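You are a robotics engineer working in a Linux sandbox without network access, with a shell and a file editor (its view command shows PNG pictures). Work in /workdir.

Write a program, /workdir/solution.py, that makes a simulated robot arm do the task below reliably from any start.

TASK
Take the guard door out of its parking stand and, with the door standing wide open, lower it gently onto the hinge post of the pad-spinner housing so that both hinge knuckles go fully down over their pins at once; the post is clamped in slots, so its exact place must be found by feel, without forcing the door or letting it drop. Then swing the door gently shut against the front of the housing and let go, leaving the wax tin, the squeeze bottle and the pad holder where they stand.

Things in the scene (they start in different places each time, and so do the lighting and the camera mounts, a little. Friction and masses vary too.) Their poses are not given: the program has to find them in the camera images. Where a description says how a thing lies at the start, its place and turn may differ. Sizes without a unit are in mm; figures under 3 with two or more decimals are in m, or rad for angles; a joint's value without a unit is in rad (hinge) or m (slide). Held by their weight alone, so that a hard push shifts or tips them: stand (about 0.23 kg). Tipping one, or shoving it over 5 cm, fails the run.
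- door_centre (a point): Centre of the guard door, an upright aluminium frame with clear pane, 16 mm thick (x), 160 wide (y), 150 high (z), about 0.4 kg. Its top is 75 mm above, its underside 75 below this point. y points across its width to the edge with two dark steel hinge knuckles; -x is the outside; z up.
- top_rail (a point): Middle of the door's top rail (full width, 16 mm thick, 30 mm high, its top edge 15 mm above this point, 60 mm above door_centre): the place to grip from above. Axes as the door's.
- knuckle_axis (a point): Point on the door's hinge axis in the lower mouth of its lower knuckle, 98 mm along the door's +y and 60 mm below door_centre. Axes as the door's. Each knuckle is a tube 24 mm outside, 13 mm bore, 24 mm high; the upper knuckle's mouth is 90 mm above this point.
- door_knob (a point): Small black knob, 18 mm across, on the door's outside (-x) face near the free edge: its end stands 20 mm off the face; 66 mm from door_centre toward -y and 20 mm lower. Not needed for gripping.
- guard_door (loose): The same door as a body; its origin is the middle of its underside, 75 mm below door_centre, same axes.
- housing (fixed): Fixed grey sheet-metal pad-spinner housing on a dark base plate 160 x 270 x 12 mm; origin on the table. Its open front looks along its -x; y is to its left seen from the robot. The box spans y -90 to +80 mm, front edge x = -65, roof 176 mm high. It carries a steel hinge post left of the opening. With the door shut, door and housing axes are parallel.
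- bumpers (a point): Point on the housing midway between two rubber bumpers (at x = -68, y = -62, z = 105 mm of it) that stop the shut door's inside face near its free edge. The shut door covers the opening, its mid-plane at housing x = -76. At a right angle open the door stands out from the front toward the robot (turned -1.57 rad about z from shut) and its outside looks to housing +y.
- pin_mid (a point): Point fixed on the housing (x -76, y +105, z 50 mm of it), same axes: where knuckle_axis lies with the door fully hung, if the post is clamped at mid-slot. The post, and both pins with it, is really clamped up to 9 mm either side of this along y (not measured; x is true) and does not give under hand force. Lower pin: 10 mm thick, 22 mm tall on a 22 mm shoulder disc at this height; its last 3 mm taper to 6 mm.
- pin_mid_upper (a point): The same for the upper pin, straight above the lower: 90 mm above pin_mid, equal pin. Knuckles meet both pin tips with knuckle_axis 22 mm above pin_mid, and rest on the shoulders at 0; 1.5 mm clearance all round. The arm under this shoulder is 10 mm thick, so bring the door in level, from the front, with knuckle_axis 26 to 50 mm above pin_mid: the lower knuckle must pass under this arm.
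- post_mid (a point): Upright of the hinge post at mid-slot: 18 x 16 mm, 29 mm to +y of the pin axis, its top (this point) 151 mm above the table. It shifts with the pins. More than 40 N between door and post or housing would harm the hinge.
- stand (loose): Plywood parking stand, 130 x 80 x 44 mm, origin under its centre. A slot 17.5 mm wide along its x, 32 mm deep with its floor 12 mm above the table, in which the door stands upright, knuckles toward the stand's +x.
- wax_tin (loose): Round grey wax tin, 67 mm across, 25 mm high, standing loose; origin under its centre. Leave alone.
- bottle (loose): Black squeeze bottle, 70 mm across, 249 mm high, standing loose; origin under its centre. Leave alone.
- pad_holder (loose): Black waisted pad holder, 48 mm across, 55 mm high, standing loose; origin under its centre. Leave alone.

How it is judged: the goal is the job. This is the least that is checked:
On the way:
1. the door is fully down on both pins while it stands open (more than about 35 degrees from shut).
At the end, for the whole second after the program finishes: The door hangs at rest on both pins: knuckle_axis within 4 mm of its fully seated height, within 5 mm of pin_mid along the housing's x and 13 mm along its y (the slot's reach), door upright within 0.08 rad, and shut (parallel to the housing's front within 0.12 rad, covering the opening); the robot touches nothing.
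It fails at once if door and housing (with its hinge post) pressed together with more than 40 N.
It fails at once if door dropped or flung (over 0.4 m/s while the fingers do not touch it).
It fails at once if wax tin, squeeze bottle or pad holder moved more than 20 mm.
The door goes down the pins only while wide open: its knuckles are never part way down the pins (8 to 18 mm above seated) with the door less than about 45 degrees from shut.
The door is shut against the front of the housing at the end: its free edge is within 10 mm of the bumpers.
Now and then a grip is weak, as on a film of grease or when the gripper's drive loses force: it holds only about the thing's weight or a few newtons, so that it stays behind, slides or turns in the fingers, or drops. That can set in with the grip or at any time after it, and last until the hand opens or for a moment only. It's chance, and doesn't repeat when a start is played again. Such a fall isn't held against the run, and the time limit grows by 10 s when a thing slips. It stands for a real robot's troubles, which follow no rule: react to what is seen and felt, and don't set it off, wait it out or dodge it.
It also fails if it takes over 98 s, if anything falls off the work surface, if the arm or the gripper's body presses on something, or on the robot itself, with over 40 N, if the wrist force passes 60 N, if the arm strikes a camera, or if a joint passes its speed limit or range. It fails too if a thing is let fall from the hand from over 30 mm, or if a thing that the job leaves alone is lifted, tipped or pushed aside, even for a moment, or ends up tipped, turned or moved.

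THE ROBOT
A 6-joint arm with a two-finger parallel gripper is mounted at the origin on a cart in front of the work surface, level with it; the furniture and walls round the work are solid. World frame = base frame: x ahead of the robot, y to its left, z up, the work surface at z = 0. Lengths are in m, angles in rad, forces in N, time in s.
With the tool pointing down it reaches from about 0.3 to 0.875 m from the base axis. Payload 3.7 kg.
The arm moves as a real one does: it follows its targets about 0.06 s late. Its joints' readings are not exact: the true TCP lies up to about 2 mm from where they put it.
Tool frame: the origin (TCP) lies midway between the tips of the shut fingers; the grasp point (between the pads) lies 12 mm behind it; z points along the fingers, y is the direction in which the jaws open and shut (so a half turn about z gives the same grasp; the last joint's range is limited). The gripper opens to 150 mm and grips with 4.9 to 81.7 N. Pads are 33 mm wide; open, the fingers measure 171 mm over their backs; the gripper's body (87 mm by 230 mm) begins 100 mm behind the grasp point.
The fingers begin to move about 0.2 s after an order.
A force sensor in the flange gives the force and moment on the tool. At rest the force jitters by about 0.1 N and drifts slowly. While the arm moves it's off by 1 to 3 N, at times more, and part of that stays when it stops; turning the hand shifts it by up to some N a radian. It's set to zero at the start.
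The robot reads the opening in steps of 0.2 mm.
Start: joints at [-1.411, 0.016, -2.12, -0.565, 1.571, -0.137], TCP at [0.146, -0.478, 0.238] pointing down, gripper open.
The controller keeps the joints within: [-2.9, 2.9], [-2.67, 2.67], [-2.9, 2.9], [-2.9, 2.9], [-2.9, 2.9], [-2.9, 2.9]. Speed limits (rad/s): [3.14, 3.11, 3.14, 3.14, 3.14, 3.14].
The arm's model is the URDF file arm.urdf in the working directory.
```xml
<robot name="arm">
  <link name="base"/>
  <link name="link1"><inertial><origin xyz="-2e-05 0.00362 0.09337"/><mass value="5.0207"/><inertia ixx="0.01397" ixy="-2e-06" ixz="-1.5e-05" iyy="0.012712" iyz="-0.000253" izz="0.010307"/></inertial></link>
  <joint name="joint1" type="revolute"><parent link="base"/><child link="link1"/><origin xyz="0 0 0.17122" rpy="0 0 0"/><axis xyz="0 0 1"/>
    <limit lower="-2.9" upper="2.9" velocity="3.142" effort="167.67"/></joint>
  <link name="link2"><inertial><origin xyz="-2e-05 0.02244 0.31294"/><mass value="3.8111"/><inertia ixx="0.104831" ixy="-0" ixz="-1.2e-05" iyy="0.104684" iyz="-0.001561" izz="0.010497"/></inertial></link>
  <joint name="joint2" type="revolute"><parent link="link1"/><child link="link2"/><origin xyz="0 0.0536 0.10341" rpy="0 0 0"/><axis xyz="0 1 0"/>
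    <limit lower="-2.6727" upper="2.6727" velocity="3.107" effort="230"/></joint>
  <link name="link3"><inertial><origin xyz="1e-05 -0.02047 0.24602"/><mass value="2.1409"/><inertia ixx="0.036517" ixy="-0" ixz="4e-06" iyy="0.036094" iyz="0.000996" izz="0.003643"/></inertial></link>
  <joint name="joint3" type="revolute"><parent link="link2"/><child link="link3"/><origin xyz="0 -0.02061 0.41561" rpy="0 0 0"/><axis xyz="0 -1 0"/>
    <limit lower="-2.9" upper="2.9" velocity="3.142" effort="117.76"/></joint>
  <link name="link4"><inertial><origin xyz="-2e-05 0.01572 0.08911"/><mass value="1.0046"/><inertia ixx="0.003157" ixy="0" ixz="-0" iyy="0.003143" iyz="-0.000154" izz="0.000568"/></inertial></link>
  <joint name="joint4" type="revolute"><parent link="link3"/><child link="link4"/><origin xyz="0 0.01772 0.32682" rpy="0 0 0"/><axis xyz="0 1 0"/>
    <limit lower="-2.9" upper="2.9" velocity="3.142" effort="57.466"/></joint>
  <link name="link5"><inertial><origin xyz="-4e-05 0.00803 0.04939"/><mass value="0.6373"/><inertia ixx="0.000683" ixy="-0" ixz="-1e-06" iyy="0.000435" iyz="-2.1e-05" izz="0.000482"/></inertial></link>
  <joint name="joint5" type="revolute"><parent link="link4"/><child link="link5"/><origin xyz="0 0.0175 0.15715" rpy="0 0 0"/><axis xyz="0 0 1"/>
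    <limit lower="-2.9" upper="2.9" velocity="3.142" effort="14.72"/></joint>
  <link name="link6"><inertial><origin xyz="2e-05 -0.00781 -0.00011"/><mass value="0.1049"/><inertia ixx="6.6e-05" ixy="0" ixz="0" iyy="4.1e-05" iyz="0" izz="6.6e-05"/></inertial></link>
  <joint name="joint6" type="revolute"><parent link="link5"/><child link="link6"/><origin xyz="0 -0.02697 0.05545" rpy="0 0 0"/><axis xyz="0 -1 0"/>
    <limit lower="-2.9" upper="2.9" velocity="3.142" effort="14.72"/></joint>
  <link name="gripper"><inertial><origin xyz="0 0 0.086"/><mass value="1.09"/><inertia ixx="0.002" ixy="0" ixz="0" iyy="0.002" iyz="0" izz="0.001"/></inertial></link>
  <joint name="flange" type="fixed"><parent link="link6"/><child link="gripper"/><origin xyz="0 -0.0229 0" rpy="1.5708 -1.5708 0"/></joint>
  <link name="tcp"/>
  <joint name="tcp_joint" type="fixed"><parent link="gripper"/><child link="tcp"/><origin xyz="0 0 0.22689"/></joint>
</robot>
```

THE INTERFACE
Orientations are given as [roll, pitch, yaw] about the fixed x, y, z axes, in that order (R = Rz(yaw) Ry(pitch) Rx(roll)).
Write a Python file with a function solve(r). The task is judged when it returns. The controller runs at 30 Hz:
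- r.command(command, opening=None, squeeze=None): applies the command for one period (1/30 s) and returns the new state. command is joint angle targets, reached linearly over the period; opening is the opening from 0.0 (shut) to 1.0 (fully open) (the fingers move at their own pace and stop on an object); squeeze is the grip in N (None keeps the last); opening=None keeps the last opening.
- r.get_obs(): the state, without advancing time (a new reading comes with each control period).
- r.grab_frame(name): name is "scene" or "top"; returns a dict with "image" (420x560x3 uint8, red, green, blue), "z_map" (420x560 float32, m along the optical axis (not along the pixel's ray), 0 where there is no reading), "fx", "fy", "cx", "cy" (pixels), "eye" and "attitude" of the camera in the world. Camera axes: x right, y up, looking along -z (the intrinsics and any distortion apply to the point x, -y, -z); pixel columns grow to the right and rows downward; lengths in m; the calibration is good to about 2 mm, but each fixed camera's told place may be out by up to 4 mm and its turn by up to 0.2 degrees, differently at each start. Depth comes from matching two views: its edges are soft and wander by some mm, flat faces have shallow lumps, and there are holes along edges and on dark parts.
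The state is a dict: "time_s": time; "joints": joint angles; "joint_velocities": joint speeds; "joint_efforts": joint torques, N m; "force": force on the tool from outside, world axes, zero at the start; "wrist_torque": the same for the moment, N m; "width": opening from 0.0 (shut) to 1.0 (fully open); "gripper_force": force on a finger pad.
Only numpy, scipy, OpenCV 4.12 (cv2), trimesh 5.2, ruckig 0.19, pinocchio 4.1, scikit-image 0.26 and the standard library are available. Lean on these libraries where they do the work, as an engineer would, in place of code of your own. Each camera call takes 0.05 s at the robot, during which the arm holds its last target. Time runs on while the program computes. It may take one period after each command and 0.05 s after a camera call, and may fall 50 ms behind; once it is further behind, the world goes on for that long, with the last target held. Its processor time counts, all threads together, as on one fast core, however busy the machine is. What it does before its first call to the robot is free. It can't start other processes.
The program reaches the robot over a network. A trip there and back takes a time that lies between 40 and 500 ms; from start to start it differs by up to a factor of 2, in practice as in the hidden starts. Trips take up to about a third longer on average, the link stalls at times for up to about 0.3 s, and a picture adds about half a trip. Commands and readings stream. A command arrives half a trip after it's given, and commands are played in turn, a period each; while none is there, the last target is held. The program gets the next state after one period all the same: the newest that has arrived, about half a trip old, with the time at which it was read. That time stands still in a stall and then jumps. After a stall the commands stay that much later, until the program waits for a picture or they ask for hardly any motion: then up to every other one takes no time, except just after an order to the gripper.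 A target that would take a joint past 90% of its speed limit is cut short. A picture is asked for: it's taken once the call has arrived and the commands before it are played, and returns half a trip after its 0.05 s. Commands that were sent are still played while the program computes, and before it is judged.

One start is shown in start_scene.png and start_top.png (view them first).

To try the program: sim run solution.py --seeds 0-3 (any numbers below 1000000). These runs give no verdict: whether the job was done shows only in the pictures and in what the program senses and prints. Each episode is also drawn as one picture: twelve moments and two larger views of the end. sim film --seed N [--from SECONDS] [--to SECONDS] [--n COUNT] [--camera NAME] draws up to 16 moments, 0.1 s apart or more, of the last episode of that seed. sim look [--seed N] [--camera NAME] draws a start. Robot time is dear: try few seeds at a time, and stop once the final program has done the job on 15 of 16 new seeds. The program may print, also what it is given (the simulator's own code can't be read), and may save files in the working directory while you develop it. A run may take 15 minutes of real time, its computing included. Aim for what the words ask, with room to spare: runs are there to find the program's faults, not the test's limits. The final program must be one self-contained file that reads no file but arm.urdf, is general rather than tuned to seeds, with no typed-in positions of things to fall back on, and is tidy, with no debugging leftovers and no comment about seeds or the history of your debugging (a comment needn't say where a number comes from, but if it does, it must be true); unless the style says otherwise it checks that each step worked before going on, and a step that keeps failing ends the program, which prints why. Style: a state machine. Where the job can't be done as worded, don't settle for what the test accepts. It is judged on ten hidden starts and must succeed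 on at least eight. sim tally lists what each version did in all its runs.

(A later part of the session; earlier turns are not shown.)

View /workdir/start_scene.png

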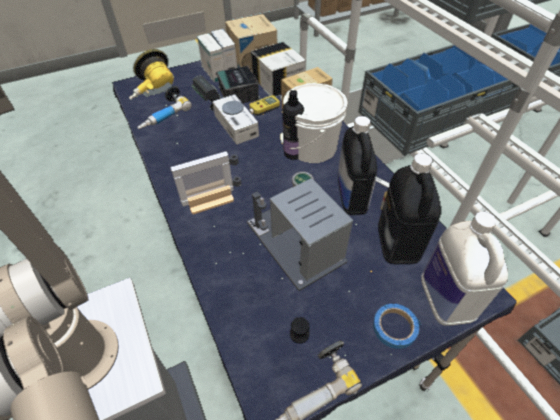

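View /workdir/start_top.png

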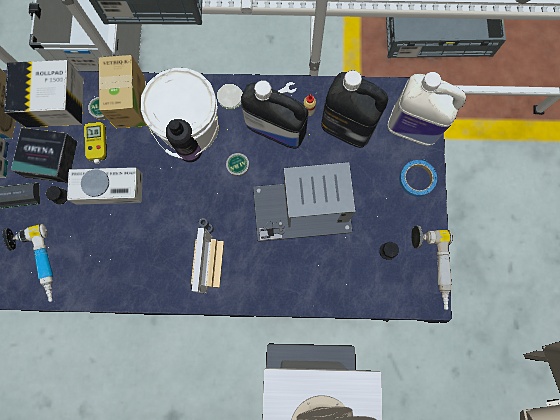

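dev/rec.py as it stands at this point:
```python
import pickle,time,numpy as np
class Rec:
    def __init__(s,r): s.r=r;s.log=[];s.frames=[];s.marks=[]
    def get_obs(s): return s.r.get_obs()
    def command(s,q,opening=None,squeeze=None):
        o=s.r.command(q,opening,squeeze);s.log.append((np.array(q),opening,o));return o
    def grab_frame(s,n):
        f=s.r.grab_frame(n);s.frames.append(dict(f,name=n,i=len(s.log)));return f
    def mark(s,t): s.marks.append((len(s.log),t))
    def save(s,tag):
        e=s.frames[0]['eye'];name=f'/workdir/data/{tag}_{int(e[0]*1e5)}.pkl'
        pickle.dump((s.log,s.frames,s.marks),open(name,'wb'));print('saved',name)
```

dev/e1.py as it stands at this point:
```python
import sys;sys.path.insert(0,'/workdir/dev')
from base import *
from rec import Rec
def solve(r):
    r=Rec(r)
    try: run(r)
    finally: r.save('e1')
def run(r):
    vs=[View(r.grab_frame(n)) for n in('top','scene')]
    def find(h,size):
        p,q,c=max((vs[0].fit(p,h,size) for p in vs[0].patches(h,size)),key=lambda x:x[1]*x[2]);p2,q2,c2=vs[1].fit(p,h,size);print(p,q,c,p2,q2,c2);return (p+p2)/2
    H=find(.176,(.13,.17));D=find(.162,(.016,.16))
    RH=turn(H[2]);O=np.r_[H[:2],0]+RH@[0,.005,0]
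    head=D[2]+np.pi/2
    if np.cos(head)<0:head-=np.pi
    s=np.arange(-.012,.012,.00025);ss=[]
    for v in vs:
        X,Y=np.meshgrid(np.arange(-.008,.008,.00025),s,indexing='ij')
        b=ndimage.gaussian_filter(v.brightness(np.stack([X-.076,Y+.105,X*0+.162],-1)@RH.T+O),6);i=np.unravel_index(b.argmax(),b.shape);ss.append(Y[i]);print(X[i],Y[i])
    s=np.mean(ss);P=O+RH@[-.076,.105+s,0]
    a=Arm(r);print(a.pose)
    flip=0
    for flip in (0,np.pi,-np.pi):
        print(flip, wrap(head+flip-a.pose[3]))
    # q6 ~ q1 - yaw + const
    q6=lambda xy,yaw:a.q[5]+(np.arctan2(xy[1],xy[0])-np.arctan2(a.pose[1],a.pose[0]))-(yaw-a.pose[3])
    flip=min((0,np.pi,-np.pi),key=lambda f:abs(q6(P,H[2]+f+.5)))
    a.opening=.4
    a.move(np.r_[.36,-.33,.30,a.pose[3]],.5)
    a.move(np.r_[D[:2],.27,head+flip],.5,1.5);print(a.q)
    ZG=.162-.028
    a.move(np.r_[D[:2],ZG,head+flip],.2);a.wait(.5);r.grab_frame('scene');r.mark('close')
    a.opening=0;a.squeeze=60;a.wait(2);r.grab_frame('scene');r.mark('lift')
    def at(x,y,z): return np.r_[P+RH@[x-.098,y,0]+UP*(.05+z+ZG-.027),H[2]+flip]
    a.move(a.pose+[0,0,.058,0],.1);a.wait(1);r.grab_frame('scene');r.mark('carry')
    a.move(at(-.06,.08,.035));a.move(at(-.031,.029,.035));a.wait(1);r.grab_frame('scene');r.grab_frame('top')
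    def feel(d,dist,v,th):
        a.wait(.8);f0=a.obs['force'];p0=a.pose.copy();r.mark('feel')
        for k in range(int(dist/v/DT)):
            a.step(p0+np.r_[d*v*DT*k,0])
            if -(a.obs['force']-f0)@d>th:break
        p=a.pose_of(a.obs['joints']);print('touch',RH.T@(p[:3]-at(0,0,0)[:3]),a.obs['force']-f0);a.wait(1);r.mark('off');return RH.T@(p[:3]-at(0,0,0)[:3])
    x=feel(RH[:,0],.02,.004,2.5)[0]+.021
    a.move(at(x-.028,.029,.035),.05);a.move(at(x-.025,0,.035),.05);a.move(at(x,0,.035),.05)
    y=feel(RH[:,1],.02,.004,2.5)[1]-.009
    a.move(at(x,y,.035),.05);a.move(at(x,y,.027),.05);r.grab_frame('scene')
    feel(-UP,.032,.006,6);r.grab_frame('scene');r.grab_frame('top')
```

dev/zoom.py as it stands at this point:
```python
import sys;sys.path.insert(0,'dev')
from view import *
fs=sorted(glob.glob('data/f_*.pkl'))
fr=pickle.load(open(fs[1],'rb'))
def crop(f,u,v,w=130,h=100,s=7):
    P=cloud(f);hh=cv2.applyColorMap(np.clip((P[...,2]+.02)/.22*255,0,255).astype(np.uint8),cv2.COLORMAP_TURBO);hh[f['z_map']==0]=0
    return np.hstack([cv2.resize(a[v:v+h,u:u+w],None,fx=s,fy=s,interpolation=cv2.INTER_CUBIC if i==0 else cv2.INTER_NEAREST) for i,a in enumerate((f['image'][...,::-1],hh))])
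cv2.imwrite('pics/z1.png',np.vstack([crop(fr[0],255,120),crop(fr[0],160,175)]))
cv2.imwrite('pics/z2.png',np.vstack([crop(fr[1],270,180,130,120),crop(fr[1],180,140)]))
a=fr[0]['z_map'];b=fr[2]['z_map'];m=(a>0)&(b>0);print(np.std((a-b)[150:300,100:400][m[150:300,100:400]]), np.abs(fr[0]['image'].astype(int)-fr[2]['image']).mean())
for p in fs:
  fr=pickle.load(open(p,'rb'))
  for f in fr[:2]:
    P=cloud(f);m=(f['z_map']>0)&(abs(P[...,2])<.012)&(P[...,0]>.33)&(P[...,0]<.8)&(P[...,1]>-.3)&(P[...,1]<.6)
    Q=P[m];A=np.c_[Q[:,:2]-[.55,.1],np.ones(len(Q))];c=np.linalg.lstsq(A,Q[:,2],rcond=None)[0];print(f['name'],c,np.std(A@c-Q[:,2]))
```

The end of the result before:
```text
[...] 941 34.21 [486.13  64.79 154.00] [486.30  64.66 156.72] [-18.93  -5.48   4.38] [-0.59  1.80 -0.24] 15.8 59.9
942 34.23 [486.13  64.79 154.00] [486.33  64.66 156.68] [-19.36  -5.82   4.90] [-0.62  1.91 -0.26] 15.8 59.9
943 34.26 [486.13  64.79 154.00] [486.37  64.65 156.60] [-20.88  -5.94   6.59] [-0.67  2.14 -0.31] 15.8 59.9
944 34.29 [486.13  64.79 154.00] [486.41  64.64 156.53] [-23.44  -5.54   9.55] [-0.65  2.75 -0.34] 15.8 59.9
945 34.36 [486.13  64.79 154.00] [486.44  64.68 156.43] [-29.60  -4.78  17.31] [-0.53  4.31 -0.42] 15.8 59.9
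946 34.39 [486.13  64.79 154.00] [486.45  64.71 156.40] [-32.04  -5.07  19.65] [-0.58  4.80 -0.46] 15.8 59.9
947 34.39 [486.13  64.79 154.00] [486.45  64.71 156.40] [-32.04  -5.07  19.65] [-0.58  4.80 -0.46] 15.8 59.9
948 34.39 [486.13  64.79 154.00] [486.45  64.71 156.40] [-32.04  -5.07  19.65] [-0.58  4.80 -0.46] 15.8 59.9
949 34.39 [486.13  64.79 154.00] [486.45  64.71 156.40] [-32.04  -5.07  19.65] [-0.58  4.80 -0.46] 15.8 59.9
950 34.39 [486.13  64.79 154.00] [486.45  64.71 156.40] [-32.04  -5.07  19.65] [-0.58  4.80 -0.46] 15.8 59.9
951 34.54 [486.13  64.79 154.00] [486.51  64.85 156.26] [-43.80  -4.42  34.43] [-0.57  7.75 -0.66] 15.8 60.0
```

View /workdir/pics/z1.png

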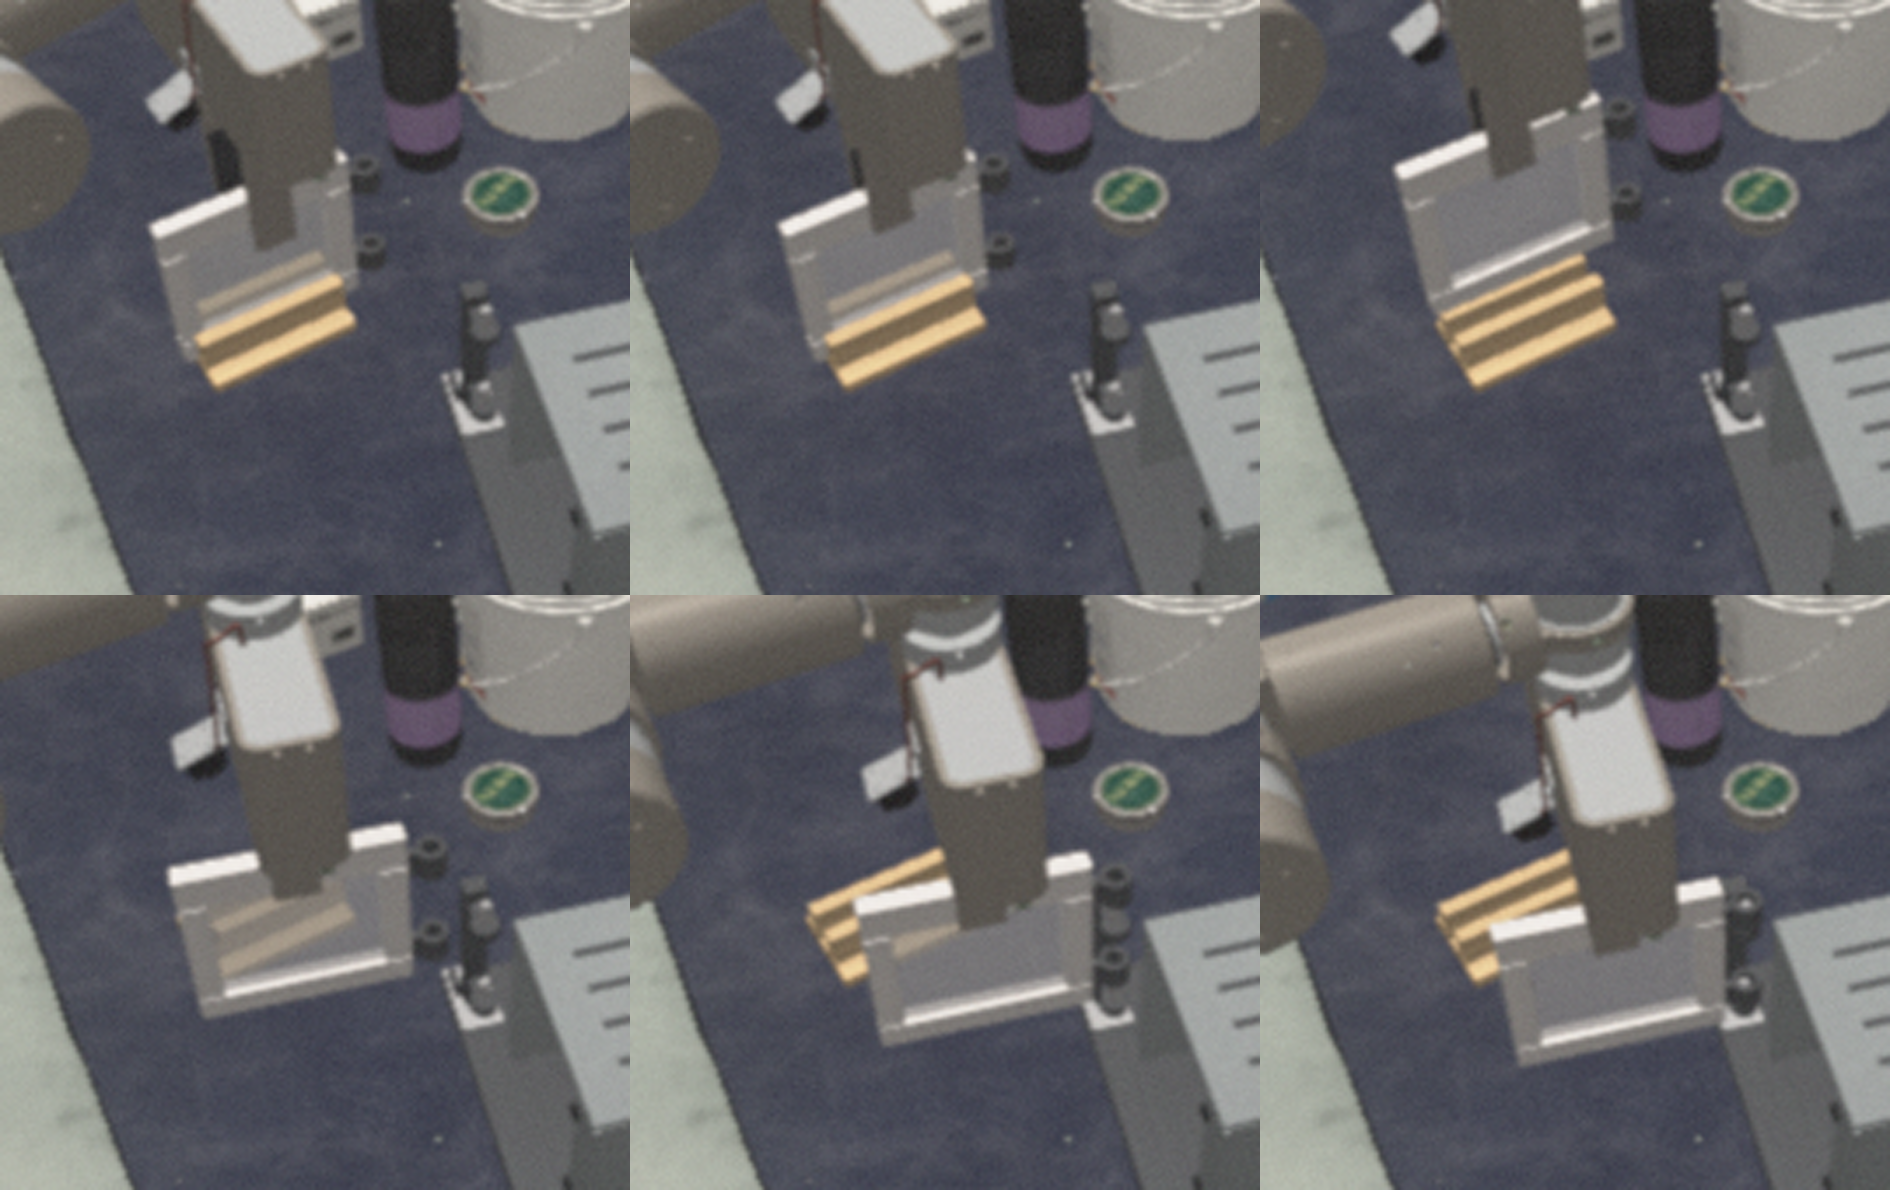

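```bash
cd /workdir; cat > solution.py <<'E'
"""Hang the guard door on the housing's hinge pins and swing it shut.

A state machine (class Job):

  SURVEY > GRIP > LIFT > CARRY > FIND_POST > LOWER > RELEASE > SWING > SURVEY > DONE

The cameras give the housing and the door to a few mm. The post is then found by
touching two of its faces with the lower knuckle. Pictures between the steps tell whether
the door has slipped in the fingers; if so it is stood down and gripped afresh.

A pose is [x, y, z, heading, pitch]. The door's frame used here has its origin in the
middle of the door's top face, x toward the knuckles, y toward the outside and z up. The
hand's frame has its origin at the TCP and is parallel to the door's in a fresh grip.
"""
from collections import Counter
from enum import Enum, auto

import cv2
import numpy as np
import pinocchio as pin
import ruckig
from scipy import ndimage, optimize
from scipy.spatial.transform import Rotation

DT = 1 / 30
UP = np.array([0.0, 0.0, 1.0])
REACH = 0.875
STROKE = 0.150
FINGER_THICKNESS = 0.0105
FLANGE_TO_TCP = 0.227

# The door, in its frame.
DOOR_THICKNESS, DOOR_WIDTH, DOOR_HEIGHT = 0.016, 0.160, 0.150
RAIL_SIZE = np.array([DOOR_WIDTH, DOOR_THICKNESS])
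KNUCKLE = np.array([0.098, 0.0, -0.135])        # lower mouth of the lower knuckle
KNUCKLE_RADIUS, KNUCKLE_HEIGHT, KNUCKLE_SPACING = 0.012, 0.024, 0.090
SLOT_FLOOR = 0.012

# The housing, in its frame.
ROOF_SIZE = np.array([0.130, 0.170])
ROOF_CENTRE = np.array([0.0, -0.005, 0.176])
PIN_MID = np.array([-0.076, 0.105, 0.050])
PIN_HEIGHT, POST_TRAVEL = 0.022, 0.009
POST_OFFSET, POST_HALF_X, POST_HALF_Y = 0.029, 0.009, 0.008
HUNG_TOP = PIN_MID[2] - KNUCKLE[2]

# How the job is done.
GRIP_DEPTH = 0.029          # fingertips below the door's top
SQUEEZE = 60.0
CARRY_RISE = 0.037          # knuckle above its seat while it is brought in
STANDOFF = 0.040            # knuckle in front of the pins, clear of post and base plate
TRAVEL_HEIGHT = 0.290       # fingertips above everything near the work
PUSH_RADIUS = 0.150         # hinge axis to the fingers that push the door shut
TOUCH_TORQUE = 0.15
MAX_TRIES = 4


class Failure(Exception):
    """The job cannot go on."""


class Slip(Exception):
    """The door has moved in the fingers, or the grip has gone weak."""


def turn(heading, pitch=0.0):
    return pin.rpy.rpyToMatrix(0.0, float(pitch), float(heading))


def wrap(angle):
    return (angle + np.pi) % (2 * np.pi) - np.pi


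def place(pose, points):
    """Points of the frame at `pose`, in the frame that the pose is given in."""
    return np.asarray(points) @ turn(pose[3], pose[4]).T + pose[:3]


def shifted(pose, offset):
    return np.r_[pose[:3] + offset, pose[3:]]


def mm(length):
    return np.round(np.asarray(length) * 1000, 1)


# ------------------------------------------------------------------------------ seeing

def outline(size):
    """Points round a level rectangle, and their outward normals."""
    points, normals = [], []
    for axis in (0, 1):
        count = max(5, round(size[1 - axis] / 0.005))
        for side in (-1.0, 1.0):
            normal = side * np.eye(3)[axis]
            spread = np.linspace(-1, 1, count) * (size[1 - axis] / 2 - 0.004)
            points.append(normal * size[axis] / 2 + np.outer(spread, np.eye(3)[1 - axis]))
            normals.append(np.tile(normal, (count, 1)))
    return np.vstack(points), np.vstack(normals)


class View:
    """One camera picture, with its depth as a point cloud levelled on the table."""

    def __init__(self, frame):
        self.frame = frame
        self.eye = np.asarray(frame["eye"])
        self.axes = Rotation.from_euler("xyz", frame["attitude"]).as_matrix()
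        self.grey = frame["image"].mean(axis=2, dtype=np.float32)
        depth = np.where(frame["z_map"] > 0, frame["z_map"], np.nan)
        row, col = np.indices(depth.shape)
        rays = np.stack([(col - frame["cx"]) / frame["fx"], (frame["cy"] - row) / frame["fy"],
                         -np.ones(depth.shape)], axis=-1)
        self.cloud = (rays * depth[..., None]) @ self.axes.T + self.eye
        self.height = self.cloud[..., 2]
        self.height -= np.median(self.height[abs(self.height) < 0.015])

    def sample(self, layer, points, order=1):
        local = (points - self.eye) @ self.axes
        col = self.frame["cx"] - self.frame["fx"] * local[..., 0] / local[..., 2]
        row = self.frame["cy"] + self.frame["fy"] * local[..., 1] / local[..., 2]
        return ndimage.map_coordinates(layer, [row, col], order=order, mode="nearest")

    def seen_above(self, points):
        """How far above each point the surface on its line of sight lies (NaN if unknown)."""
        return self.sample(self.height, points, order=0) - points[..., 2]

    def level_faces(self, height, size):
        """Rough poses of the patches at about this height that have about this size."""
        near = np.hypot(self.cloud[..., 0], self.cloud[..., 1]) < REACH
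        labels, _ = ndimage.label(near & (abs(self.height - height) < 0.016))
        for label in np.flatnonzero(np.bincount(labels.ravel()) > 100)[1:]:
            points = self.cloud[labels == label]
            centre, sides, degrees = cv2.minAreaRect(points[:, :2].astype(np.float32))
            for found, angle in ((sides, degrees), (sides[::-1], degrees + 90)):
                if abs(found - size).max() < 0.025:
                    yield np.r_[centre, np.percentile(points[:, 2], 75), np.radians(angle), 0.0]

    def fit_face(self, pose_of, start, size):
        """Fit the outline of a bright rectangle at pose_of(parameters) to the picture's edges.

        Returns the parameters and the share of the outline that lies on a clear edge.
        """
        points, normals = outline(size)
        params = np.array(start, float)
        for reach in (0.012, 0.006, 0.004):
            pose = pose_of(params)
            edge, out = place(pose, points), normals @ turn(pose[3], pose[4]).T
            steps = np.arange(-reach, reach, 0.00025)
            profile = self.sample(self.grey, edge[:, None] + steps[:, None] * out[:, None])
            fall = -ndimage.gaussian_filter1d(profile, 5, axis=1, order=1, mode="nearest")
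            clear = (fall.max(axis=1) > 0.8) & ~(self.seen_above(edge) > 0.04)
            if clear.sum() < 12:
                return params, 0.0
            target = (edge + steps[fall.argmax(axis=1), None] * out)[clear]
            sight = target - self.eye
            across = np.cross(sight, np.cross(turn(pose[3], pose[4])[:, 2], out[clear]))
            across /= np.linalg.norm(across, axis=1, keepdims=True)

            def misses(p):
                return ((place(pose_of(p), points[clear]) - target) * across).sum(axis=1)

            params = optimize.least_squares(
                lambda p: np.r_[misses(p), 0.002 * (p - start)], params,
                loss="cauchy", f_scale=0.0007, x_scale=0.01).x
        return params, np.sum(abs(misses(params)) < 0.0015) / len(points)

    def fit_level_face(self, pose, size):
        def pose_of(p):
            return pose + [p[0], p[1], 0.0, p[2], 0.0]
        params, share = self.fit_face(pose_of, np.zeros(3), size)
        return pose_of(params), share

    def fit_rail(self, pose):
        """How the door has moved in its own plane from `pose`: [along, up, pitch], and the fit's share."""
        def pose_of(p):
            return np.r_[place(pose, [p[0], 0.0, p[1]]), pose[3], pose[4] + p[2]]

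        points, normals = outline(RAIL_SIZE)
        rim = np.stack([points - 0.003 * normals, points + 0.003 * normals])
        slides = np.mgrid[-0.024:0.025:0.004, 0:1, -0.040:0.009:0.003].reshape(3, -1).T
        slides_in_world = slides @ turn(pose[3], pose[4]).T
        best = (-np.inf, None)
        for pitch in np.arange(-0.36, 0.37, 0.03):
            probes = place(pose_of([0.0, 0.0, pitch]), rim)[:, None] + slides_in_world[:, None]
            inside, outside = self.sample(self.grey, probes)
            contrast = np.clip(inside - outside, -80, 80).mean(axis=1)
            slide = slides[contrast.argmax()]
            best = max(best, (contrast.max(), (slide[0], slide[2], pitch)), key=lambda b: b[0])
        return self.fit_face(pose_of, np.array(best[1]), RAIL_SIZE)


def mean_pose(poses):
    pose = np.mean(poses, axis=0)
    pose[3] = wrap(pose[3])
    return pose


def find_housing(top, scene):
    """The housing's pose, from its roof; its front is the long side nearer the robot."""
    found = []
    for rough in top.level_faces(ROOF_CENTRE[2], ROOF_SIZE):
        rough[2] = ROOF_CENTRE[2]
        if turn(rough[3])[:2, 0] @ rough[:2] < 0:
            rough[3] += np.pi
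        roof, share = top.fit_level_face(rough, ROOF_SIZE)
        if share > 0.7:
            found.append((share, roof))
    if not found:
        return None
    roofs = [max(found, key=lambda f: f[0])[1]]
    roof, share = scene.fit_level_face(roofs[0], ROOF_SIZE)
    if share > 0.7:
        roofs.append(roof)
    origins = [np.r_[place(roof, -ROOF_CENTRE), roof[3:]] for roof in roofs]
    shift = np.mean([post_shift(view, origin) for view, origin in zip((top, scene), origins)])
    housing = mean_pose(origins)
    return np.r_[place(housing, PIN_MID + [0.0, shift, 0.0]), housing[3:]]


def post_shift(view, housing):
    """A first guess at the post's place in its slots, from the upper pin's bright tip."""
    reach = POST_TRAVEL + 0.003
    grid = np.moveaxis(np.mgrid[-0.006:0.006:0.0005, -reach:reach:0.0005, 0:1], 0, -1)[:, :, 0]
    tips = place(housing, grid + PIN_MID + UP * (KNUCKLE_SPACING + PIN_HEIGHT))
    glint = ndimage.gaussian_filter(view.sample(view.grey, tips), 3)
    return np.clip(grid.reshape(-1, 3)[glint.argmax(), 1], -POST_TRAVEL, POST_TRAVEL)


def knuckle_evidence(view, door):
    """Share of the upper knuckle's top where the depth picture shows something that high."""
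    grid = np.mgrid[-0.006:0.011:0.002, -0.008:0.009:0.002, 0:1].reshape(3, -1).T
    tops = place(door, grid + KNUCKLE + UP * (KNUCKLE_SPACING + KNUCKLE_HEIGHT))
    return np.mean(abs(view.seen_above(tops)) < 0.03)


def find_standing_door(top, scene):
    """The pose of the door where it stands upright, in its stand or on the table."""
    found = []
    for rough in top.level_faces(DOOR_HEIGHT + SLOT_FLOOR / 2, RAIL_SIZE):
        on_table = rough[2] < DOOR_HEIGHT + SLOT_FLOOR / 3
        rough[2] = DOOR_HEIGHT + (0.0 if on_table else SLOT_FLOOR)
        door, share = top.fit_level_face(rough, RAIL_SIZE)
        door_too, share_too = scene.fit_level_face(door, RAIL_SIZE)
        if share > 0.6 and share_too > 0.6:
            found.append((share + share_too, door, door_too))
    if not found:
        return None
    _, *doors = max(found, key=lambda f: f[0])
    half_turn = max((np.zeros(5), np.eye(5)[3] * np.pi), key=lambda h: sum(
        knuckle_evidence(view, door + h) for view, door in zip((top, scene), doors)))
    return mean_pose(doors) + half_turn * [0, 0, 0, 1, 0]


def hung_pose(hinge, opening):
    """The door's pose on the pins, `opening` rad from shut."""
    heading = hinge[3] + np.pi / 2 - opening
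    return np.r_[hinge[:3] - turn(heading) @ KNUCKLE, heading, 0.0]


def find_hung_door(top, hinge):
    """How far the door stands open on the pins, or None if it isn't there."""
    line = np.outer(np.linspace(-0.065, 0.065, 27), [1.0, 0.0, 0.0])
    points, normals = outline(RAIL_SIZE)
    best = (-np.inf, None)
    for opening in np.arange(-0.04, 2.4, 0.02):
        door = hung_pose(hinge, opening)
        if np.mean(abs(top.seen_above(place(door, line))) < 0.025) > 0.6:
            inside, outside = (top.sample(top.grey, place(door, points + d * normals))
                               for d in (-0.003, 0.003))
            best = max(best, (np.mean(inside - outside), opening))
    if best[1] is None:
        return None
    door, share = top.fit_level_face(hung_pose(hinge, best[1]), RAIL_SIZE)
    if share < 0.4 or np.linalg.norm(place(door, KNUCKLE) - hinge[:3]) > 0.015:
        return None
    return wrap(hinge[3] + np.pi / 2 - door[3])


# ------------------------------------------------------------------------------ moving

class Arm:
    """Cartesian moves with the tool pointing down, over a link with an unknown delay."""

    TOOL_DOWN = np.diag([1.0, -1.0, -1.0])

    def __init__(self, robot):
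        self.model = pin.buildModelFromUrdf("arm.urdf")
        self.data = self.model.createData()
        self.tcp = self.model.getFrameId("tcp")
        self.robot = robot
        self.state = robot.get_obs()
        self.joints = np.array(self.state["joints"])
        hand = self.forward(self.joints)
        self.target = np.r_[hand.translation, np.arctan2(*hand.rotation[1::-1, 0]), 0.0]
        self.order = STROKE
        self.holding = False

    def forward(self, joints):
        pin.framesForwardKinematics(self.model, self.data, joints)
        return self.data.oMf[self.tcp]

    def inverse(self, pose):
        rotation, joints = turn(pose[3], pose[4]) @ self.TOOL_DOWN, self.joints
        for _ in range(20):
            hand = self.forward(joints)
            error = np.r_[pose[:3] - hand.translation, pin.log3(rotation @ hand.rotation.T)]
            if abs(error).max() < 1e-6 and np.all(abs(joints) < self.model.upperPositionLimit - 0.05):
                return joints
            joints = joints + np.linalg.solve(pin.computeFrameJacobian(
                self.model, self.data, joints, self.tcp, pin.LOCAL_WORLD_ALIGNED), error)
        raise Failure(f"the arm cannot reach {np.round(pose, 3)}")

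    @property
    def position(self):
        return self.forward(np.asarray(self.state["joints"])).translation.copy()

    @property
    def gap(self):
        return self.state["width"] * STROKE

    @property
    def wrench(self):
        return np.r_[self.state["force"], self.state["wrist_torque"]]

    def step(self, pose=None):
        """Send one command, and watch the grip while the door is held."""
        if pose is not None:
            self.joints, self.target = self.inverse(pose), np.array(pose)
        self.state = self.robot.command(self.joints, self.order / STROKE, SQUEEZE)
        if self.holding and not self.grips_rail():
            self.holding = False
            raise Slip(f"gap {mm(self.gap)} mm, grip {self.state['gripper_force']:.0f} N")

    def grips_rail(self):
        return abs(self.gap - DOOR_THICKNESS) < 0.003 and self.state["gripper_force"] > SQUEEZE / 2

    def wait_until(self, condition, seconds):
        for _ in range(round(seconds / DT)):
            if condition():
                return True
            self.step()
        return False

    def settle(self):
        """Wait for the readings to catch up with the target; returns the wrench at rest."""
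        self.wait_until(lambda: np.linalg.norm(self.position - self.target[:3]) < 0.0003, 1.5)
        readings = []
        for _ in range(6):
            self.step()
            readings.append(self.wrench)
        return np.mean(readings, axis=0)

    def set_gap(self, gap):
        self.holding, self.order = False, gap
        if not self.wait_until(lambda: abs(self.gap - gap) < 0.003, 3.0):
            raise Failure("the fingers do not move as ordered")

    def follow(self, path, length, speed, acceleration):
        """Run along path(0..1), which is `length` long, with a jerk-limited profile."""
        if length < 1e-5:
            return
        job, profile = ruckig.InputParameter(1), ruckig.Trajectory(1)
        job.current_position, job.target_position = [0.0], [length]
        job.max_velocity, job.max_acceleration, job.max_jerk = [speed], [acceleration], [8 * acceleration]
        ruckig.Ruckig(1).calculate(job, profile)
        for time in np.linspace(0, profile.duration, int(profile.duration / DT) + 2)[1:]:
            self.step(path(profile.at_time(time)[0][0] / length))

    def move(self, goal, speed):
        start, change = self.target, goal - self.target
        length = max(np.linalg.norm(change[:3]), 0.3 * abs(change[3:]).max())
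        self.follow(lambda s: start + s * change, length, speed, max(2.5 * speed, 0.2))

    def travel(self, goal):
        """Rise, then swing round the base to above `goal`."""
        self.move(np.r_[self.target[:2], TRAVEL_HEIGHT, self.target[3], 0.0], 0.3)
        start, end = (np.array([np.hypot(*p[:2]), np.arctan2(p[1], p[0]), p[3]]) for p in (self.target, goal))

        def path(s):
            radius, bearing, heading = start + s * (end - start)
            return np.array([radius * np.cos(bearing), radius * np.sin(bearing), TRAVEL_HEIGHT, heading, 0.0])

        self.follow(path, abs((end - start) * [1.0, 0.5, 0.4]).max(), 0.55, 1.0)

    def creep(self, direction, distance, touched, lead=0.0009, speed=0.006, drift=None):
        """Move until touched(); returns where the TCP was at the touch, or None.

        The target never leads the last reading by more than `lead`, which bounds the force
        whatever the link's delay. On a touch the target is taken back at once, since the
        arm presses ever harder toward a target it cannot reach. drift() adds a velocity.
        """
        end = self.target[:3] @ direction + distance
        before = self.position
        for _ in range(round((3.0 + distance / 0.0007) / DT)):
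            now = self.position
            if touched():
                contact = (before + now) / 2
                back = (before - self.target[:3]) @ direction
                self.step(shifted(self.target, min(back, 0.0) * direction))
                return contact
            if now @ direction > end - 0.0003:
                break
            before = now
            room = min(now @ direction + lead, end) - self.target[:3] @ direction
            offset = np.clip(room, 0.0, speed * DT) * direction
            self.step(shifted(self.target, offset + (drift() * DT if drift else 0.0)))
        return None

    def feel(self, direction, distance, torque=TOUCH_TORQUE, **pace):
        """Creep sideways to a touch. The torque shows it more cleanly than the force."""
        rest = self.settle()
        axis = np.cross(-UP, -direction)
        return self.creep(direction, distance, lambda: (self.wrench - rest)[3:] @ axis > torque, **pace)


# ------------------------------------------------------------------------------ the job

class State(Enum):
    SURVEY = auto()
    GRIP = auto()
    LIFT = auto()
    CARRY = auto()
    FIND_POST = auto()
    LOWER = auto()
    RELEASE = auto()
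    SWING = auto()
    STAND_DOWN = auto()
    DONE = auto()


class Job:
    """Each state is a method of the same name that returns the next state."""

    def __init__(self, robot):
        self.robot = robot
        self.arm = Arm(robot)
        self.home = self.arm.target
        self.hinge = None           # pose of the lower pin's seat, with the housing's heading
        self.door = None            # pose of the door where it was last left standing
        self.opening = None         # of the hung door, rad from shut
        self.hold = None            # the door in the hand's frame: [along, up, pitch]
        self.bias = np.zeros(3)     # what the scene camera adds to such a reading

    def run(self):
        state, tries = State.SURVEY, Counter()
        while state is not State.DONE:
            tries[state] += 1
            if tries[state] > MAX_TRIES:
                raise Failure(f"{state.name} keeps failing")
            self.say(state.name)
            try:
                state = getattr(self, state.name.lower())()
            except Slip as slip:
                self.say(f"slip: {slip}")
                state = State.STAND_DOWN

    def say(self, text):
        print(f"{self.arm.state['time_s']:5.1f} s  {text}")

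    def look(self, camera):
        view = View(self.robot.grab_frame(camera))
        self.arm.state = self.robot.get_obs()
        return view

    # The door in the hand

    def held_door(self):
        hand = self.arm.target
        return np.r_[place(hand, [self.hold[0], 0.0, self.hold[1]]), hand[3], hand[4] + self.hold[2]]

    def hand_for(self, door):
        pitch = door[4] - self.hold[2]
        return np.r_[door[:3] - turn(door[3], pitch) @ [self.hold[0], 0.0, self.hold[1]], door[3], pitch]

    def hand_at_post(self, x, y, z):
        """The hand's pose that has the door wide open, its knuckle this far from the seat."""
        return self.hand_for(shifted(hung_pose(self.hinge, np.pi / 2), turn(self.hinge[3]) @ [x, y, z]))

    def door_shift(self):
        """By the scene camera, how the door lies off its place in the hand; None if not seen."""
        shift, share = self.look("scene").fit_rail(self.held_door())
        self.say(f"in hand {mm(shift - self.bias)} share {share:.2f}")
        return shift - self.bias if share > 0.25 else None

    def check_hold(self):
        shift = self.door_shift()
        if shift is None or np.any(abs(shift) > [0.003, 0.003, 0.02]):
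            raise Slip("the door is not where it was gripped")

    # States

    def survey(self):
        """Look with the arm out of the way, and go on from wherever the door is."""
        if np.linalg.norm(self.arm.target[:2] - self.home[:2]) > 0.01:
            self.arm.travel(self.home)
        top, scene = self.look("top"), self.look("scene")
        if self.hinge is None:
            self.hinge = find_housing(top, scene)
        if self.hinge is None:
            self.say("housing not found")
            return State.SURVEY
        self.opening = find_hung_door(top, self.hinge)
        if self.opening is not None:
            self.say(f"the door hangs {np.degrees(self.opening):.1f} degrees open")
            return State.DONE if self.opening < 0.035 else State.SWING
        self.door = find_standing_door(top, scene)
        if self.door is None:
            self.say("no upright door found")
            return State.SURVEY
        self.door[3] = wrap(self.door[3])
        self.say(f"door {np.round(self.door, 4)} hinge {np.round(self.hinge, 4)}")
        self.arm.order = 0.060
        self.arm.travel(self.door)
        return State.GRIP

    def grip(self):
        arm = self.arm
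        self.hold = np.array([0.0, GRIP_DEPTH, 0.0])
        arm.move(self.hand_for(self.door), 0.2)
        arm.set_gap(0.036)
        arm.settle()
        arm.order = 0.0
        if not arm.wait_until(lambda: arm.state["gripper_force"] > SQUEEZE * 0.8, 2.5) or not arm.grips_rail():
            self.say(f"bad grip: gap {mm(arm.gap)} mm, {arm.state['gripper_force']:.0f} N")
            arm.set_gap(0.036)
            return State.SURVEY
        arm.holding = True
        self.bias = np.zeros(3)
        shift = self.door_shift()
        if shift is not None:
            self.bias[:2] = shift[:2]
        return State.LIFT

    def lift(self):
        self.arm.move(np.r_[self.arm.target[:2], self.hand_at_post(0, 0, CARRY_RISE)[2], self.arm.target[3:]], 0.08)
        self.arm.settle()
        self.check_hold()
        return State.CARRY

    def carry(self):
        """Bring the door to the front of the post, passing it no nearer than the standoff."""
        goal = self.hand_at_post(-STANDOFF, POST_OFFSET, CARRY_RISE)
        forward = turn(self.hinge[3])[:, 0]
        too_deep = (self.arm.target[:3] - goal[:3]) @ forward
        if too_deep > 0:
            self.arm.move(shifted(self.arm.target, -too_deep * forward), 0.15)
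        self.arm.move(goal, 0.15)
        self.arm.settle()
        self.check_hold()
        return State.FIND_POST

    def find_post(self):
        """Touch the upright's front face and then its side with the lower knuckle."""
        arm = self.arm
        forward, left, _ = turn(self.hinge[3]).T
        front = -POST_HALF_X - KNUCKLE_RADIUS
        side = POST_OFFSET - POST_HALF_Y - KNUCKLE_RADIUS

        arm.move(self.hand_at_post(front - 0.006, POST_OFFSET, CARRY_RISE), 0.04)
        if not self.touch_post(forward, self.hand_at_post(front, POST_OFFSET, CARRY_RISE), 0.014):
            return State.CARRY
        arm.move(self.hand_at_post(front - 0.005, POST_OFFSET, CARRY_RISE), 0.05)
        arm.move(self.hand_at_post(front - 0.005, 0.0, CARRY_RISE), 0.06)
        arm.move(self.hand_at_post(-0.002, 0.0, CARRY_RISE), 0.04)
        if not self.touch_post(left, self.hand_at_post(0.0, side, CARRY_RISE), 0.020):
            self.back_out()
            return State.CARRY
        arm.move(self.hand_at_post(0.0, 0.0, PIN_HEIGHT + 0.005), 0.03)
        arm.settle()
        self.check_hold()
        return State.LOWER

    def touch_post(self, direction, expected, distance):
        """Feel along `direction`, and correct the hinge's place by where the touch came."""
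        contact = self.arm.feel(direction, distance)
        if contact is None:
            self.say("the post was not felt")
            return False
        error = (contact - expected[:3]) @ direction
        self.say(f"post felt {mm(error)} mm beyond the estimate")
        self.hinge = shifted(self.hinge, error * direction)
        return True

    def back_out(self):
        """Withdraw the door level from the post, toward the robot."""
        forward = turn(self.hinge[3])[:, 0]
        too_deep = (self.arm.target[:3] - self.hand_at_post(-STANDOFF, 0, 0)[:3]) @ forward
        self.arm.move(shifted(self.arm.target, -max(too_deep, 0.0) * forward), 0.06)

    def lower(self):
        """Go down the pins to the shoulders, giving way to any sideways force."""
        arm = self.arm
        rest = arm.settle()
        lever = turn(self.hinge[3]) @ (KNUCKLE + UP * (KNUCKLE_SPACING / 2 + GRIP_DEPTH - FLANGE_TO_TCP))
        weight = 20.0       # of the torque against the noisier force
        blend = np.linalg.pinv(np.vstack([np.eye(3), weight * pin.skew(lever)])) * np.repeat([1.0, weight], 3)

        def force():
            return blend @ (arm.wrench - rest)

        def give_way():
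            push = force() * [1.0, 1.0, 0.0]
            size = np.linalg.norm(push)
            return push / max(size, 1e-9) * np.clip(0.0003 * (size - 0.4), 0.0, 0.001)

        seat = self.hand_at_post(0, 0, 0)[2]
        contact = None
        for level, lead in ((PIN_HEIGHT - 0.005, 0.0009), (0.003, 0.0015), (-0.005, 0.0006)):
            if contact is None:
                contact = arm.creep(-UP, arm.target[2] - seat - level, lambda: force()[2] > 2.5,
                                    lead=lead, speed=0.008, drift=give_way)
        self.say(f"contact {None if contact is None else mm(contact - self.hand_at_post(0, 0, 0)[:3])} {force()}")
        shift = self.door_shift()
        if contact is not None and abs(contact[2] - seat) < 0.003:
            return State.RELEASE
        raise Failure("not seated")

    def release(self):
        arm = self.arm
        door = self.held_door()
        self.hinge[:2] = place(door, KNUCKLE)[:2]
        arm.set_gap(0.030)
        self.door_shift()
        arm.move(np.r_[arm.target[:2], HUNG_TOP + 0.020, arm.target[3], 0.0], 0.1)
        self.opening = np.pi / 2
        return State.SWING

    def pusher(self, opening, clearance=0.0, height=-0.020):
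        """The hand's pose with the back of a shut finger at the hung door's outside."""
        door = hung_pose(self.hinge, opening)
        outside = DOOR_THICKNESS / 2 + FINGER_THICKNESS + clearance
        return np.r_[place(door, [KNUCKLE[0] - PUSH_RADIUS, outside, height]), door[3:]]

    def swing(self):
        """Push the door round with the shut fingers until the bumpers are felt.

        A finger on the door's inside would be caught between the door and the roof.
        """
        arm = self.arm
        start, nearly_shut = self.opening + 0.12, 0.07
        above = self.pusher(start, height=0.020)
        arm.order = 0.0
        if np.linalg.norm(above[:2] - arm.target[:2]) > 0.15:
            arm.travel(above)
        arm.move(above, 0.15)
        arm.set_gap(0.0)
        arm.move(self.pusher(start), 0.08)
        arm.follow(lambda s: self.pusher(start + s * (nearly_shut - start)), start - nearly_shut, 0.45, 0.5)
        forward = turn(self.hinge[3])[:, 0]
        contact = arm.feel(forward, PUSH_RADIUS * nearly_shut + 0.010, torque=0.5)
        if contact is None:
            self.say("the bumpers were not felt")
        else:
            self.say(f"bumpers felt {mm((contact - self.pusher(0)[:3]) @ forward)}")
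        arm.move(shifted(arm.target, -0.015 * forward), 0.02)
        return State.SURVEY

    def stand_down(self):
        self.door_shift()
        raise Failure("slipped")


def solve(r):
    try:
        Job(r).run()
        print("The door hangs on both pins and is shut.")
    except Failure as failure:
        print(f"Stopped: {failure}")
E
cat > dev/run.py <<'E'
import sys;sys.path[:0]=['/workdir','/workdir/dev']
import solution
from rec import Rec
def solve(r):
    r=Rec(r);say=solution.Job.say
    def s(self,t):
        if t.isupper(): r.mark(t)
        say(self,t)
    solution.Job.say=s
    try: solution.solve(r)
    finally: r.save('r');solution.Job.say=say
E
cat > dev/tv.py <<'E'
import sys;sys.path[:0]=['/workdir']
from solution import *
import pickle,glob,time
np.set_printoptions(precision=4,suppress=True)
for p in sorted(glob.glob('data/f_*.pkl')):
    fr=pickle.load(open(p,'rb'));t=time.time();a,b=View(fr[0]),View(fr[1]);t1=time.time()
    h=find_housing(a,b);print(h,find_hung_door(a,h),d:=find_standing_door(a,b),t1-t,time.time()-t1)
    print('   ',[ (x[2].round(4)) for x in a.level_faces(.156,RAIL_SIZE)],[knuckle_evidence(v,d+[0,0,0,k,0]) for k in(0,np.pi) for v in(a,b)])
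log,fr,m=pickle.load(open('data/e1_33853.pkl','rb'))
class R:
    def get_obs(s): return log[0][2]
A=Arm(R())
for f in fr[2:]:
    if f['name']=='scene':
        M=A.forward(log[f['i']-1][0]);pose=np.r_[M.translation+UP*.028,np.arctan2(*M.rotation[1::-1,0]),0];t=time.time()
        print(f['i'],View(f).fit_rail(pose),time.time()-t)
E
OMP_NUM_THREADS=1 python dev/tv.py
```

```text
[ 0.5625 -0.002   0.05    0.1776  0.    ] None [0.489  0.3952 0.162  0.179  0.    ] 0.04177141189575195 0.07363319396972656
    [np.float64(0.1639), np.float64(0.1595)] [np.float64(0.3333333333333333), np.float64(0.6296296296296297), np.float64(0.0), np.float64(0.0)]
[0.6028 0.0803 0.05   0.0347 0.    ] None [0.5119 0.2807 0.162  6.0102 0.    ] 0.04267263412475586 0.08660435676574707
    [np.float64(0.164), np.float64(0.1653), np.float64(0.1587)] [np.float64(0.012345679012345678), np.float64(0.6666666666666666), np.float64(0.0), np.float64(0.0)]
[ 0.581   0.0448  0.05   -0.1982  0.    ] None [0.4747 0.2302 0.162  0.0867 0.    ] 0.025252819061279297 0.08897542953491211
    [np.float64(0.1646), np.float64(0.1641), np.float64(0.159)] [np.float64(0.012345679012345678), np.float64(0.5061728395061729), np.float64(0.0), np.float64(0.0)]
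[ 0.6003  0.0919  0.05   -0.1655  0.    ] None [0.4157 0.381  0.162  0.2112 0.    ] 0.021462678909301758 0.05990791320800781
    [np.float64(0.1643), np.float64(0.1587)] [np.float64(0.1111111111111111), np.float64(0.37037037037037035), np.float64(0.0), np.float64(0.0)]
150 (array([-0.0023,  0.0023, -0.0154]), np.float64(0.5675675675675675)) 0.06424379348754883
210 (array([-0.0027,  0.0042, -0.0093]), np.float64(0.5405405405405406)) 0.05601358413696289
273 (array([-0.0026,  0.0034,  0.0051]), np.float64(0.6216216216216216)) 0.05576801300048828
358 (array([-0.0027,  0.0024,  0.0031]), np.float64(0.6486486486486487)) 0.05648922920227051
766 (array([-0.0031,  0.0015,  0.0037]), np.float64(0.6486486486486487)) 0.05482888221740723
971 (array([-0.0028,  0.0046, -0.0021]), np.float64(0.6486486486486487)) 0.055306196212768555
```

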